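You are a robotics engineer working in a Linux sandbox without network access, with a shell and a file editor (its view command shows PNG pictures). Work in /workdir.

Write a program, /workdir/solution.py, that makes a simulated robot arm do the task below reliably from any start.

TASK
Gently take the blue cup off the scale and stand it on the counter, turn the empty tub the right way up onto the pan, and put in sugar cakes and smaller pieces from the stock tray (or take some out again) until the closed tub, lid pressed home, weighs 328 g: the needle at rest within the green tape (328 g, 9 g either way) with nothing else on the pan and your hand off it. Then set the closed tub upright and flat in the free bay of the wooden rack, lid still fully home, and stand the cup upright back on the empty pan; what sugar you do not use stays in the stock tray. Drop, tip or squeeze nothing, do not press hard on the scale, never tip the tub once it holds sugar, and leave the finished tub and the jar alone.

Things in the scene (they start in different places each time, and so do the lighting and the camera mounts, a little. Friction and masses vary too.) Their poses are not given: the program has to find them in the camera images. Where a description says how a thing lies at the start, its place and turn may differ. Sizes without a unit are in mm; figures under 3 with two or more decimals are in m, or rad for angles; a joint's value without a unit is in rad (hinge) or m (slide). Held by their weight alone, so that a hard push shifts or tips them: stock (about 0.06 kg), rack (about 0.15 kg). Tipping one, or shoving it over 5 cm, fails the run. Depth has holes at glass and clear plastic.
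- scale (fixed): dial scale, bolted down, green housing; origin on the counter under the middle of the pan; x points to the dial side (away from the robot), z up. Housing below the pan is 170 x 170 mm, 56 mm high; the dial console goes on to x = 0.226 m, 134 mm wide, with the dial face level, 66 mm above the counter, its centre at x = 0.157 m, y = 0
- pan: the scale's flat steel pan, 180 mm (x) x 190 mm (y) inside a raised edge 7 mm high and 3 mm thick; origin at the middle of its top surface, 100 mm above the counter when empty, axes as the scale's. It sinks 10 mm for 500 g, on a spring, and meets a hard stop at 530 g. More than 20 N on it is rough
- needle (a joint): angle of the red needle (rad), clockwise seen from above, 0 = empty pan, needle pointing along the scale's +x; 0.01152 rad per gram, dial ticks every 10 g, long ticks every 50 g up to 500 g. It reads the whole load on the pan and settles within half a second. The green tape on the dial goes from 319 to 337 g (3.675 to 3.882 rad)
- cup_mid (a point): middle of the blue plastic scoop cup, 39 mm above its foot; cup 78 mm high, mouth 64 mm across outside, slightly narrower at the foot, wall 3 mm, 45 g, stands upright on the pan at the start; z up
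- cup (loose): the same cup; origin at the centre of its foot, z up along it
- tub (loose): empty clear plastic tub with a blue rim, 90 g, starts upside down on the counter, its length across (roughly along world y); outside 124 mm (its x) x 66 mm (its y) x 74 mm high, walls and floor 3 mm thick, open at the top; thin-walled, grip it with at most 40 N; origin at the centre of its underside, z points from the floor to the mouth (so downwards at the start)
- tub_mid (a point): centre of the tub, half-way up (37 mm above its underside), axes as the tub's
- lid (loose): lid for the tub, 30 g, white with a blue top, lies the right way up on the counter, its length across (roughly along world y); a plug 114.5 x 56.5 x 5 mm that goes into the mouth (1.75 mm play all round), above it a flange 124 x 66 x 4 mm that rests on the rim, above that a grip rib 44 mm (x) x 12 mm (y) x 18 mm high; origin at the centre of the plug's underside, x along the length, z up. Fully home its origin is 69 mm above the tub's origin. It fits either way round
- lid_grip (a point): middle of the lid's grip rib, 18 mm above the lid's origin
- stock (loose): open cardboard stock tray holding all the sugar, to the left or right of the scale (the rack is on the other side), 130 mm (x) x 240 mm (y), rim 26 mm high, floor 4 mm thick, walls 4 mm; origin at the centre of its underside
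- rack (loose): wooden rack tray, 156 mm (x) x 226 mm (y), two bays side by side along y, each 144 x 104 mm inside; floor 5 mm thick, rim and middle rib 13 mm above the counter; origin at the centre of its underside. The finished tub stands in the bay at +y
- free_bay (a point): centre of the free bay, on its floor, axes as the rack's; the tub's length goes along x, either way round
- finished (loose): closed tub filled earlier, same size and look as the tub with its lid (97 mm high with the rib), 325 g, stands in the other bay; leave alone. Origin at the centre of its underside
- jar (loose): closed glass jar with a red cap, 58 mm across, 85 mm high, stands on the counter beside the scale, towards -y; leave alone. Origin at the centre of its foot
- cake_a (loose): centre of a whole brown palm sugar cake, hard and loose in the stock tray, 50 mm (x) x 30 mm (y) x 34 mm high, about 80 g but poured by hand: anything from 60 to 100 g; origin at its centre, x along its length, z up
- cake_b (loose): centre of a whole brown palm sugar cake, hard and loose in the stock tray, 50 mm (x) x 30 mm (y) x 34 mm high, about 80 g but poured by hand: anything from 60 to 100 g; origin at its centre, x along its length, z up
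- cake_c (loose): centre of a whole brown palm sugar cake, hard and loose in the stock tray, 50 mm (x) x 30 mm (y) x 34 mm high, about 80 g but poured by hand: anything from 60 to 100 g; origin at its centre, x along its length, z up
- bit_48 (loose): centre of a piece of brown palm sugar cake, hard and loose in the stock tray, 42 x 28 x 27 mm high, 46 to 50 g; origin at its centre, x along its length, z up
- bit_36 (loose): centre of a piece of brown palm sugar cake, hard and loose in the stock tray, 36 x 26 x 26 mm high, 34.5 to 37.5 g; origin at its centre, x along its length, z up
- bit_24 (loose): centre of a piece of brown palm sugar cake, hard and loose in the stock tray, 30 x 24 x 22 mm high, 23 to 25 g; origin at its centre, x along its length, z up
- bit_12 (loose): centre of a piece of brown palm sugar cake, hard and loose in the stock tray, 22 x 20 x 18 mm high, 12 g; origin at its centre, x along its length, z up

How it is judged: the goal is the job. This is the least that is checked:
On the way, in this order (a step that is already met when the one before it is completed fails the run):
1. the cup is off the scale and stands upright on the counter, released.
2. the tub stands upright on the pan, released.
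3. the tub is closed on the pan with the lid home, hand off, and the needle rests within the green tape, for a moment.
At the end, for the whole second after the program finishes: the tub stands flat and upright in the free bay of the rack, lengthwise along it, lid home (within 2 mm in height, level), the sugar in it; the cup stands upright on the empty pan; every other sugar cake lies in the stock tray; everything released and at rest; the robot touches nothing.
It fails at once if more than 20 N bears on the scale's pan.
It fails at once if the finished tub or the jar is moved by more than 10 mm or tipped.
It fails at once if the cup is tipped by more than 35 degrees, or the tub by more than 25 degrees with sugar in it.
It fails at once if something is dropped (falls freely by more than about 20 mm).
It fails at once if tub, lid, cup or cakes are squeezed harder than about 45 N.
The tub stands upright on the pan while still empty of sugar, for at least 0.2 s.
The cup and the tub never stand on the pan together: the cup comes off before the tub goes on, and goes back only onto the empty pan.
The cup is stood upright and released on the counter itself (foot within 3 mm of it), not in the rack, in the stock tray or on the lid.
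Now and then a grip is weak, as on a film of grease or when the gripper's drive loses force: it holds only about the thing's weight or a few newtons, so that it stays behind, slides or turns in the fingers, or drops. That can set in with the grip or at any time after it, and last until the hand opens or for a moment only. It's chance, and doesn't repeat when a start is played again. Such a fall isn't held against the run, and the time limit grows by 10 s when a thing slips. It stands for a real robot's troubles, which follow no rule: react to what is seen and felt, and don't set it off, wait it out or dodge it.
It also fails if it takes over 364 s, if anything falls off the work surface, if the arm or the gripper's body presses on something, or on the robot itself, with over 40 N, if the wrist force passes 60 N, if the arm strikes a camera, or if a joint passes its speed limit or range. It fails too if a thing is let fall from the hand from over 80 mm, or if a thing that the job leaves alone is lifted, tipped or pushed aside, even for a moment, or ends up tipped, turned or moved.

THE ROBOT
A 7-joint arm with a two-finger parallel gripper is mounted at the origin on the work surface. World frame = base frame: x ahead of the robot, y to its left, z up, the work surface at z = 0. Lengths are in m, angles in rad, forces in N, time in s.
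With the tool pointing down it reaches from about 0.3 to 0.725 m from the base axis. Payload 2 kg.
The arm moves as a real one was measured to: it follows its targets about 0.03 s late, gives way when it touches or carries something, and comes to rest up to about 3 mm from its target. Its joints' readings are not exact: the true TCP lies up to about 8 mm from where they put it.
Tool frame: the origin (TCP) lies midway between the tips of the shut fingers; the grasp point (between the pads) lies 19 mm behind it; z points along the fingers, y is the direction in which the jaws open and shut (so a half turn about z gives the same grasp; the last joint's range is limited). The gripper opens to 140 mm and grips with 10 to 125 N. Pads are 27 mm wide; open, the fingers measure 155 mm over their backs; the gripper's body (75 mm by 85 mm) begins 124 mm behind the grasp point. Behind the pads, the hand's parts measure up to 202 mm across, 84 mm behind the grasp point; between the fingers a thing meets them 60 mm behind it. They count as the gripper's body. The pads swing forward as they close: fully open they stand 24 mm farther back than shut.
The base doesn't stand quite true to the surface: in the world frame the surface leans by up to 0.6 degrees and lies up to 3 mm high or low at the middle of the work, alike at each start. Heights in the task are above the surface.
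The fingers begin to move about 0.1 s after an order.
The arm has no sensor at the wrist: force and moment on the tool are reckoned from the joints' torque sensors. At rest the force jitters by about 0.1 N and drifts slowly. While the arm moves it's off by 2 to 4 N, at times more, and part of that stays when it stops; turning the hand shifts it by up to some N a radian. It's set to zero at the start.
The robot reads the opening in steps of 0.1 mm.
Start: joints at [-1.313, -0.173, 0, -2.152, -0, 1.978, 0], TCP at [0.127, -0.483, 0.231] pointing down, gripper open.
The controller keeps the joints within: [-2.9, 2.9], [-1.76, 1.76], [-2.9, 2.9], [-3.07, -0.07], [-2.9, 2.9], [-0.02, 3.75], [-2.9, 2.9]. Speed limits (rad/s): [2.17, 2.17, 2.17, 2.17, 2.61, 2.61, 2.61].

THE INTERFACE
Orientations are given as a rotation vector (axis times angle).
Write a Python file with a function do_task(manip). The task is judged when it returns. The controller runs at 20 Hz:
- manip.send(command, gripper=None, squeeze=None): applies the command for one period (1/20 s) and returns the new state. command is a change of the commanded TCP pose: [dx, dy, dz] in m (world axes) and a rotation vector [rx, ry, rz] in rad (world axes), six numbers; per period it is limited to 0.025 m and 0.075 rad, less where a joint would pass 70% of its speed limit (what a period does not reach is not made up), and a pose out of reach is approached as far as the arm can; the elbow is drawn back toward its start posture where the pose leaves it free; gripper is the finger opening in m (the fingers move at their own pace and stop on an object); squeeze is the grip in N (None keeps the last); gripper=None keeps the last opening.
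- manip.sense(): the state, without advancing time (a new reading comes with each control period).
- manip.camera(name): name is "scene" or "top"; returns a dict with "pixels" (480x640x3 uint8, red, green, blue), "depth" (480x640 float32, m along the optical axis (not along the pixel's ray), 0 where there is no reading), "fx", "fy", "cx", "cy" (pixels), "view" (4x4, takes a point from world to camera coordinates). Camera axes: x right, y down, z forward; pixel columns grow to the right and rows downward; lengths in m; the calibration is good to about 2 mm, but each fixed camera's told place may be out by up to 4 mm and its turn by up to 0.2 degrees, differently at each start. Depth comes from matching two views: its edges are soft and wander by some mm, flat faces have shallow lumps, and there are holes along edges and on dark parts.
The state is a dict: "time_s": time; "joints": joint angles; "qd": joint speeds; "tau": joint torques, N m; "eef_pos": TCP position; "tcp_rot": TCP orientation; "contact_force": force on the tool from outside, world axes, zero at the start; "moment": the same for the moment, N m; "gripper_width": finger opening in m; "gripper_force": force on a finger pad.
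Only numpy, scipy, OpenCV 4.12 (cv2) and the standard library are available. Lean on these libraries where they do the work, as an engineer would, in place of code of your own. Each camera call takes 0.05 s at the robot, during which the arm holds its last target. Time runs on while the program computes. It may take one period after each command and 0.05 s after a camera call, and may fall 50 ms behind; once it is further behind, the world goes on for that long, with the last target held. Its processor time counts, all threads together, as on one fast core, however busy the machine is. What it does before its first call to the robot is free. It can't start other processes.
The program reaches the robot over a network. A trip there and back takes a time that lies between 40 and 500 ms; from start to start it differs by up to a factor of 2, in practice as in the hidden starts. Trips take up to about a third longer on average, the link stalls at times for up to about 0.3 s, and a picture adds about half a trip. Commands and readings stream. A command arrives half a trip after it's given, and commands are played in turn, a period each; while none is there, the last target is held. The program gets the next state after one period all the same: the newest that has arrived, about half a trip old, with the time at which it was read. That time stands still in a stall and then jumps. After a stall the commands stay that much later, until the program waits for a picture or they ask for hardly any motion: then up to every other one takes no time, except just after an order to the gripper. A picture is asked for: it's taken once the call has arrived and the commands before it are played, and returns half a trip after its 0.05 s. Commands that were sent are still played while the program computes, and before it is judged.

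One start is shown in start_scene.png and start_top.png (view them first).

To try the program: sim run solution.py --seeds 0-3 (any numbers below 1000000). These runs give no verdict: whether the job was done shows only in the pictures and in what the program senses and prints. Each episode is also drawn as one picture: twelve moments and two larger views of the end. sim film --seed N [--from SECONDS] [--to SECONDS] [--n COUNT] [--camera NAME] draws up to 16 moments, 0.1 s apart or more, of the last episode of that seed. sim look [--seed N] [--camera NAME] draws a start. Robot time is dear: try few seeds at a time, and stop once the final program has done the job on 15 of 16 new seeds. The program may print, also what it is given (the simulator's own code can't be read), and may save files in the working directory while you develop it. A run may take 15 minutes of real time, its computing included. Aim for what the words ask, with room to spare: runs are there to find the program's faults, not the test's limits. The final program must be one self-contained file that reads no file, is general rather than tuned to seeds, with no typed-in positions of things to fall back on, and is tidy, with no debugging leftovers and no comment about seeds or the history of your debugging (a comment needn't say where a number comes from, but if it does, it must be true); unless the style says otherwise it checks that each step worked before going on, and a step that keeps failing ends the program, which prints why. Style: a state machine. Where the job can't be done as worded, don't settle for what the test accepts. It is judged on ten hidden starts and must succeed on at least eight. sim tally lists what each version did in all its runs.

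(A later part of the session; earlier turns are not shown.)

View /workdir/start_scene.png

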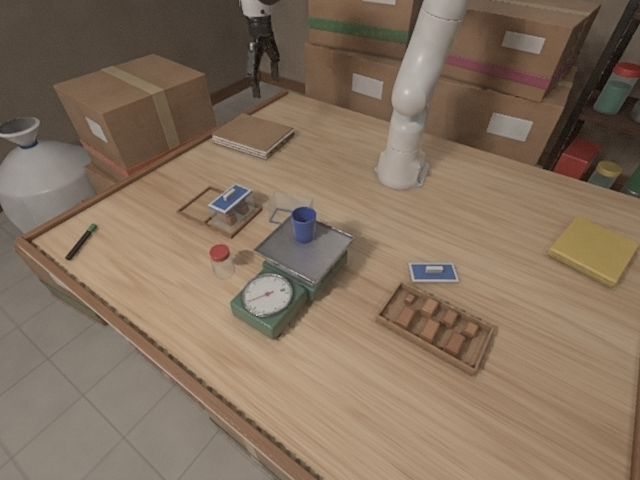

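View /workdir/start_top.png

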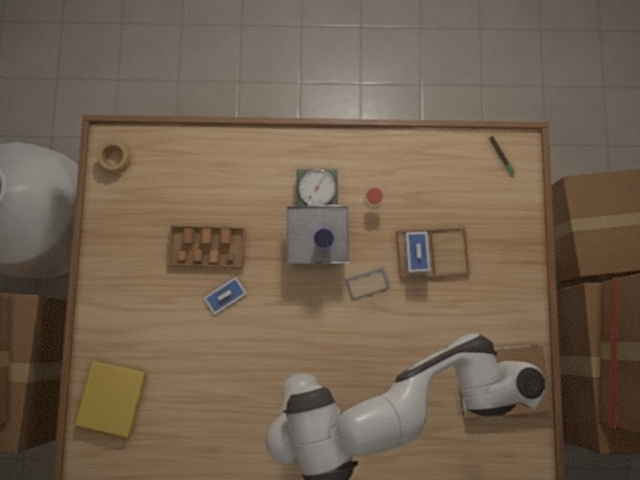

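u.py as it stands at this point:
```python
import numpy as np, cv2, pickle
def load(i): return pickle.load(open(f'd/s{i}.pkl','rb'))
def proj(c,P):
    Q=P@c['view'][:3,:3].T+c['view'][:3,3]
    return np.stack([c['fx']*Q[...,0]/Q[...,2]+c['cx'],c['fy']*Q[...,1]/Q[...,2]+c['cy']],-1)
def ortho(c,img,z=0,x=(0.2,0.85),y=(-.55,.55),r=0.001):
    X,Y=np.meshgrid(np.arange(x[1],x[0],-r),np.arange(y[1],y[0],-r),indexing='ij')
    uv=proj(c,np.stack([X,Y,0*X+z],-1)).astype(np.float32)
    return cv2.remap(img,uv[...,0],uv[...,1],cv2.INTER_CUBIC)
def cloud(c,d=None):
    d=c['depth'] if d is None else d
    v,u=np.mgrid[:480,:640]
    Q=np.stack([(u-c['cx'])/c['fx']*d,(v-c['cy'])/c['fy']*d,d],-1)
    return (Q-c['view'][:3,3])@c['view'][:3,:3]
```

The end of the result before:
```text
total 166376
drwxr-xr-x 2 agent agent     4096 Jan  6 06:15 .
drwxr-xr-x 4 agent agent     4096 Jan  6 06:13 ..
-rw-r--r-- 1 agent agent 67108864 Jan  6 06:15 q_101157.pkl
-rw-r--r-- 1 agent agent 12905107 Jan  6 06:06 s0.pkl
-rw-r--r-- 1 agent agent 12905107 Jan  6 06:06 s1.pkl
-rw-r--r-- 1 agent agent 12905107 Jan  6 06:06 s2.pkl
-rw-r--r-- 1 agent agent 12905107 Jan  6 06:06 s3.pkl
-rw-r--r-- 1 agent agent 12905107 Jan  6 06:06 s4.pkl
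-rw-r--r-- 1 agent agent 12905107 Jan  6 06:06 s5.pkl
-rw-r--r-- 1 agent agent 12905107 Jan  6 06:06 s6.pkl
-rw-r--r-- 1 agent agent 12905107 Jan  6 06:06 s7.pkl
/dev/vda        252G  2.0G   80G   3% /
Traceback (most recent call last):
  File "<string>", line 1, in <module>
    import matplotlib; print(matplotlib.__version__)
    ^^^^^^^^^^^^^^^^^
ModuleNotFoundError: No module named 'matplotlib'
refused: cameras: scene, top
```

```bash
cd /workdir; cat > salv.py <<'E'
import pickle,numpy as np,cv2
from u import *
from scipy.spatial.transform import Rotation as Ro
U=pickle._Unpickler(open('d/q_101157.pkl','rb'))
try: U.load()
except Exception as e: print(repr(e))
log=U.metastack[0][0]; shots=[x for x in U.metastack[1] if isinstance(x,tuple)]
print(len(log),len(shots)); pickle.dump((log,shots),open('d/q0.pkl','wb'))
def fk(q):
    a=[0,0,0,.0825,-.0825,0,.088];d=[.333,0,.316,0,.384,0,0];al=np.pi/2*np.array([0,-1,1,1,-1,1,1]);T=np.eye(4)
    for i in range(7):
        c,s,ca,sa=np.cos(q[i]),np.sin(q[i]),np.cos(al[i]),np.sin(al[i])
        T=T@np.array([[c,-s,0,a[i]],[s*ca,c*ca,-sa,-sa*d[i]],[s*sa,c*sa,ca,ca*d[i]],[0,0,0,1]])
    return T
for sh in shots[::3]:
    s=sh[3];T=fk(s['joints']);print(T[:3,:3].T@(s['eef_pos']-T[:3,3]),(Ro.from_matrix(T[:3,:3]).inv()*Ro.from_rotvec(s['tcp_rot'])).as_rotvec())
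ims=[]
for sh in shots[1:5]:
    s=sh[3];R=Ro.from_rotvec(s['tcp_rot']).as_matrix()
    Z,Y=np.meshgrid(np.arange(-.2,.02,.00033333),np.arange(-.12,.12,.00033333),indexing='ij')
    P=s['eef_pos']+Y[...,None]*R[:,1]+Z[...,None]*R[:,2]+.0135*R[:,0]
    uv=proj(sh[1],P).astype('f4'); im=cv2.remap(sh[1]['pixels'],uv[...,0],uv[...,1],cv2.INTER_CUBIC)
    im=(255*(im/255.)**.6).astype('u1')
    im[::30,::3]=(255,0,0); im[::3,::30]=(255,0,0); im[600]=(0,255,0); im[:,360]=(0,255,0);ims.append(im)
cv2.imwrite('pics/a.png',np.vstack([np.hstack(ims[:2]),np.hstack(ims[2:])])[...,::-1])
ims=[]
for sh in shots[5:]:
    s=sh[3];R=Ro.from_rotvec(s['tcp_rot']).as_matrix();col=[]
    for c in sh[1:3]:
        uv=proj(c,s['eef_pos']); k=6
        im=cv2.warpAffine(c['pixels'],np.array([[k,0,150-k*uv[0]],[0,k,170-k*uv[1]]]),(300,300),flags=cv2.INTER_CUBIC)
        for x in(-.0135,.0135):
            for y in(-.0075,.0075):
                for z in(0,-.03):
                    cv2.circle(im,tuple(((proj(c,s['eef_pos']+R@[x,y,z])-uv)*k+[150,170]).astype(int)),1,(0,255,0),-1)
        col.append(im)
    ims.append(np.vstack(col))
while len(ims)<10: ims.append(ims[0]*0)
cv2.imwrite('pics/b.png',np.vstack([np.hstack(ims[:5]),np.hstack(ims[5:10])])[...,::-1])
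np.set_printoptions(suppress=True,linewidth=200,precision=2)
for p,r,s,k in log[-260::3]: print(round(s['time_s'],2),p*1e3,s['eef_pos']*1e3,s['contact_force'],round(s['gripper_force'],1))
for p,r,s,k in log:
    if k==2: print(round(s['time_s'],2),s['gripper_width'],end='; ')
E
python3 salv.py; rm d/q_101157.pkl
```

View /workdir/pics/a.png

View /workdir/pics/b.png

```text
EOFError()
1195 15
[-8.19341442e-17 -7.50444207e-16  3.50866000e-01] [ 1.84173423e-15 -4.20128342e-17 -1.10929552e-18]
[-7.60821785e-17 -1.70768111e-16  3.50866000e-01] [9.15175054e-16 4.38410701e-16 5.55633258e-16]
[-2.96751080e-16 -5.73400392e-16  3.50866000e-01] [ 1.29228767e-15 -8.18247380e-16  2.73327368e-16]
[ 3.18164104e-16 -5.73960315e-16  3.50866000e-01] [1.64459917e-15 2.96366664e-16 1.96647169e-17]
[ 1.49346607e-16 -4.37711361e-16  3.50866000e-01] [1.41732329e-15 7.82414498e-16 3.76489204e-16]
61.67 [380. 250. 150.] [390.48 236.53 170.77] [ -5.07 -16.65   5.46] 0.0
61.82 [380.32 249.21 150.  ] [390.47 236.52 170.79] [ -5.14 -16.55   5.39] 0.0
61.95 [381.25 246.87 150.  ] [390.49 236.48 170.74] [ -5.15 -16.45   5.31] 0.0
62.12 [382.78 243.05 150.  ] [390.87 235.99 170.73] [ -6.4  -14.2    5.09] 0.0
62.27 [384.85 237.88 150.  ] [392.2  233.79 171.29] [ -8.51 -14.06   5.77] 0.0
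62.42 [387.4 231.5 150. ] [394.17 229.37 171.41] [ -7.64 -14.02   4.01] 0.0
62.58 [390.34 224.14 150.  ] [396.13 224.39 171.63] [ -7.97 -13.55   5.04] 0.0
62.72 [393.59 216.01 150.  ] [399.05 217.92 171.83] [ -9.61 -13.1    3.03] 0.0
62.84 [397.05 207.38 150.  ] [401.73 211.65 171.95] [-10.19 -11.68   3.45] 0.0
63.01 [400.59 198.52 150.  ] [405.42 202.61 172.25] [-10.2  -11.6    3.18] 0.0
63.17 [404.12 189.7  150.  ] [409.01 193.72 172.2 ] [-11.2   -9.38   1.69] 0.0
63.32 [407.52 181.21 150.  ] [412.7  184.53 172.54] [-10.74 -10.35   2.27] 0.0
63.48 [410.68 173.31 150.  ] [416.21 175.05 172.72] [-11.69  -8.93   1.41] 0.0
63.62 [413.5  166.25 150.  ] [419.35 166.54 172.49] [-13.41  -7.64   0.59] 0.0
63.77 [415.9  160.26 150.  ] [422.3  158.4  172.49] [-11.94  -6.54   0.58] 0.0
63.92 [417.79 155.52 150.  ] [424.56 151.79 172.27] [-11.79  -5.6    0.16] 0.0
64.08 [419.13 152.18 150.  ] [426.73 145.48 171.98] [-12.38  -4.72   0.93] 0.0
64.22 [419.86 150.35 150.  ] [428.18 141.07 171.73] [-11.4   -4.89  -0.27] 0.0
64.38 [420.   150.   148.11] [429.33 137.49 171.41] [-10.64  -4.19   0.96] 0.0
64.51 [420.   150.   121.92] [429.79 135.71 171.14] [-11.67  -2.27  -0.55] 0.0
64.67 [420.   150.    77.17] [429.45 135.63 170.28] [-11.11  -3.84   1.65] 0.0
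64.81 [420.   150.    36.35] [427.53 135.65 152.07] [-11.41  -5.35   4.8 ] 0.0
64.96 [420. 150.  20.] [426.8  134.84 101.72] [-10.81  -6.4    0.22] 0.0
65.12 [420. 150.  20.] [427.81 135.04  53.18] [-10.68  -4.63  -0.57] 0.0
65.26 [420. 150.  20.] [429.02 135.45  37.25] [-10.43  -3.65  -2.22] 0.0
65.39 [420. 150.  20.] [430.81 136.17  40.4 ] [-11.3   -5.    -0.39] 0.0
66.49 [420. 150.  20.] [429.75 135.87  41.6 ] [-9.94 -5.18 -1.  ] 0.0
66.66 [420.  150.   19.1] [429.77 135.87  41.61] [-9.87 -5.21 -1.07] 0.0
66.81 [420.  150.   18.2] [429.75 135.97  41.62] [-9.84 -4.9  -1.34] 0.0
66.95 [420.  150.   17.3] [429.43 135.83  41.16] [-9.88 -4.62 -1.12] 0.0
67.08 [420.  150.   16.4] [429.   135.69  40.21] [-9.65 -4.59 -0.16] 0.0
67.26 [420.  150.   15.5] [429.17 135.76  39.28] [-9.39 -4.7   1.41] 0.0
67.37 [420.  150.   14.6] [429.14 135.76  38.61] [-9.8  -5.37  1.66] 0.0
67.55 [420.  150.   13.7] [429.14 135.75  37.49] [-10.56  -5.46   0.93] 0.0
67.7 [420.  150.   12.8] [429.17 135.75  36.62] [-9.5  -5.2   0.32] 0.0
67.84 [420.  150.   11.9] [429.15 135.75  35.75] [-9.11 -4.64  1.66] 0.0
68.01 [420. 150.  11.] [429.15 135.77  34.76] [-11.38  -4.98   1.74] 0.0
68.15 [420.  150.   10.1] [429.15 135.75  33.95] [-11.05  -4.62   1.45] 0.0
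68.3 [420.  150.    9.2] [429.15 135.77  33.15] [-10.46  -5.45   1.3 ] 0.0
68.43 [420.  150.    8.3] [429.17 135.74  32.3 ] [-9.93 -5.55  0.76] 0.0
68.61 [420.  150.    7.4] [429.17 135.78  31.28] [-11.02  -5.58   1.13] 0.0
68.76 [420.  150.    6.5] [429.17 135.76  30.37] [-10.93  -4.48   0.65] 0.0
68.88 [420.  150.    5.6] [429.16 135.77  29.59] [-12.1   -4.31   1.17] 0.0
69.04 [420.  150.    4.7] [429.14 135.75  28.65] [-10.75  -3.97   0.81] 0.0
69.2 [420.  150.    3.8] [429.17 135.74  27.7 ] [-10.82  -5.29   0.37] 0.0
69.33 [420.  150.    2.9] [429.19 135.76  26.92] [-11.3   -4.66   0.89] 0.0
69.51 [420. 150.   2.] [429.18 135.78  25.87] [-10.51  -5.08  -0.38] 0.0
69.66 [420.  150.    1.1] [429.2  135.75  24.98] [-10.67  -5.58  -0.86] 0.0
69.77 [420.  150.    0.2] [429.16 135.76  24.3 ] [-10.28  -4.5   -0.33] 0.0
69.96 [420.  150.   -0.7] [429.18 135.76  23.16] [-10.48  -4.27   0.72] 0.0
70.11 [420.  150.   -1.6] [429.15 135.76  22.26] [-9.51 -3.41  0.59] 0.0
70.23 [420.  150.   -2.5] [429.19 135.78  21.52] [-10.8   -5.61   0.6 ] 0.0
70.39 [420.  150.   -3.4] [429.19 135.77  20.57] [-10.05  -4.55   2.25] 0.0
70.56 [420.  150.   -4.3] [429.19 135.76  19.57] [-9.68 -3.82  2.58] 0.0
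70.71 [420.  150.   -5.2] [429.19 135.75  18.67] [-10.57  -5.02   2.34] 0.0
70.84 [420.  150.   -6.1] [429.19 135.76  17.87] [-11.31  -5.61   1.95] 0.0
70.99 [420. 150.  -7.] [429.22 135.76  16.99] [-11.47  -4.98   0.93] 0.0
71.16 [420.  150.   -7.9] [429.2  135.78  15.98] [-10.79  -4.67   1.33] 0.0
71.3 [420.  150.   -8.8] [429.19 135.77  15.12] [-11.06  -5.26   0.79] 0.0
71.42 [420.  150.   -9.7] [429.19 135.77  14.42] [-10.28  -5.45   2.13] 0.0
71.58 [420.  150.  -10.6] [429.21 135.76  13.44] [-10.77  -4.92   0.88] 0.0
71.75 [420.  150.  -11.5] [429.19 135.77  12.43] [-9.89 -5.27  0.45] 0.0
71.91 [420.  150.  -12.4] [429.19 135.77  11.47] [-9.86 -5.17  1.27] 0.0
72.06 [420.  150.  -13.3] [429.22 135.77  10.59] [-10.29  -5.83   0.98] 0.0
72.2 [420.  150.  -14.2] [429.21 135.78   9.74] [-9.84 -4.32  0.88] 0.0
72.36 [420.  150.  -15.1] [429.19 135.76   8.77] [-10.14  -5.11   0.23] 0.0
72.5 [420. 150. -16.] [429.22 135.76   7.94] [-9.09 -4.85  1.04] 0.0
72.65 [420.  150.  -16.9] [429.22 135.78   7.04] [-10.04  -5.41   1.81] 0.0
72.78 [420.  150.  -17.8] [429.22 135.78   6.29] [-10.66  -5.23   1.71] 0.0
72.93 [420.  150.  -18.7] [429.2  135.78   5.33] [-10.7   -4.29   1.3 ] 0.0
73.1 [420.  150.  -19.6] [429.22 135.79   4.34] [-10.47  -4.56   1.13] 0.0
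73.25 [420.  150.  -20.5] [429.23 135.78   3.44] [-10.99  -4.69   2.11] 0.0
73.41 [420.  150.  -21.4] [429.22 135.77   2.48] [-11.73  -5.79   0.71] 0.0
73.53 [420.  150.  -22.3] [429.23 135.78   1.75] [-10.95  -5.77   0.43] 0.0
73.68 [420.  150.  -23.2] [429.23 135.77   0.84] [-10.3   -4.64   0.77] 0.0
73.85 [420.  150.  -24.1] [429.25 135.78   0.53] [-11.78  -4.5    4.58] 1.6
74.0 [420. 150. -25.] [429.24 135.78   0.5 ] [-11.85  -4.66   5.84] 2.4
74.16 [420. 150. -25.] [429.23 135.77   0.45] [-12.59  -5.07   8.41] 3.6
74.3 [420. 150. -25.] [429.21 135.77   0.4 ] [-13.23  -5.26  10.37] 4.6
74.38 [420. 150. -25.] [429.21 135.77   0.39] [-13.35  -5.46  10.35] 4.6
75.4 [420.   150.   -23.64] [429.23 135.78   0.41] [-13.4   -5.2   10.38] 4.6
75.58 [420.   150.    -6.41] [429.22 135.77   0.4 ] [-13.33  -5.25  10.3 ] 4.6
75.69 [420.   150.    14.74] [429.29 135.8    0.5 ] [-13.11  -5.41   6.89] 3.0
75.88 [420. 150.  20.] [431.42 136.74  14.21] [-10.85  -4.32  -3.7 ] 0.0
76.01 [420. 150.  20.] [431.16 137.24  40.38] [-9.91 -4.25  1.29] 0.0
76.17 [420. 150.  20.] [428.25 136.49  43.59] [-10.27  -4.4    0.29] 0.0
76.33 [420. 150.  20.] [429.05 136.56  40.02] [-11.05  -4.11   0.64] 0.0
8.41 0.139965; 8.43 0.139965; 8.48 0.139965; 8.56 0.139965; 8.61 0.139965; 8.62 0.139965; 8.68 0.139965; 8.75 0.13009500000000002; 8.8 0.117705; 8.82 0.111405; 8.88 0.09891; 8.94 0.08221500000000001; 9.0 0.068145; 9.05 0.066045; 9.1 0.066045; 9.15 0.066045; 9.18 0.066045; 9.26 0.066045; 9.31 0.066045; 9.36 0.066045; 9.41 0.066045; 9.43 0.066045; 9.45 0.066045; 9.55 0.066045; 9.6 0.066045; 9.66 0.066045; 9.69 0.066045; 9.74 0.066045; 9.81 0.066045; 9.85 0.066045; 9.91 0.066045; 9.96 0.066045; 10.01 0.066045; 10.04 0.066045; 10.09 0.066045; 10.96 0.066045;
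```

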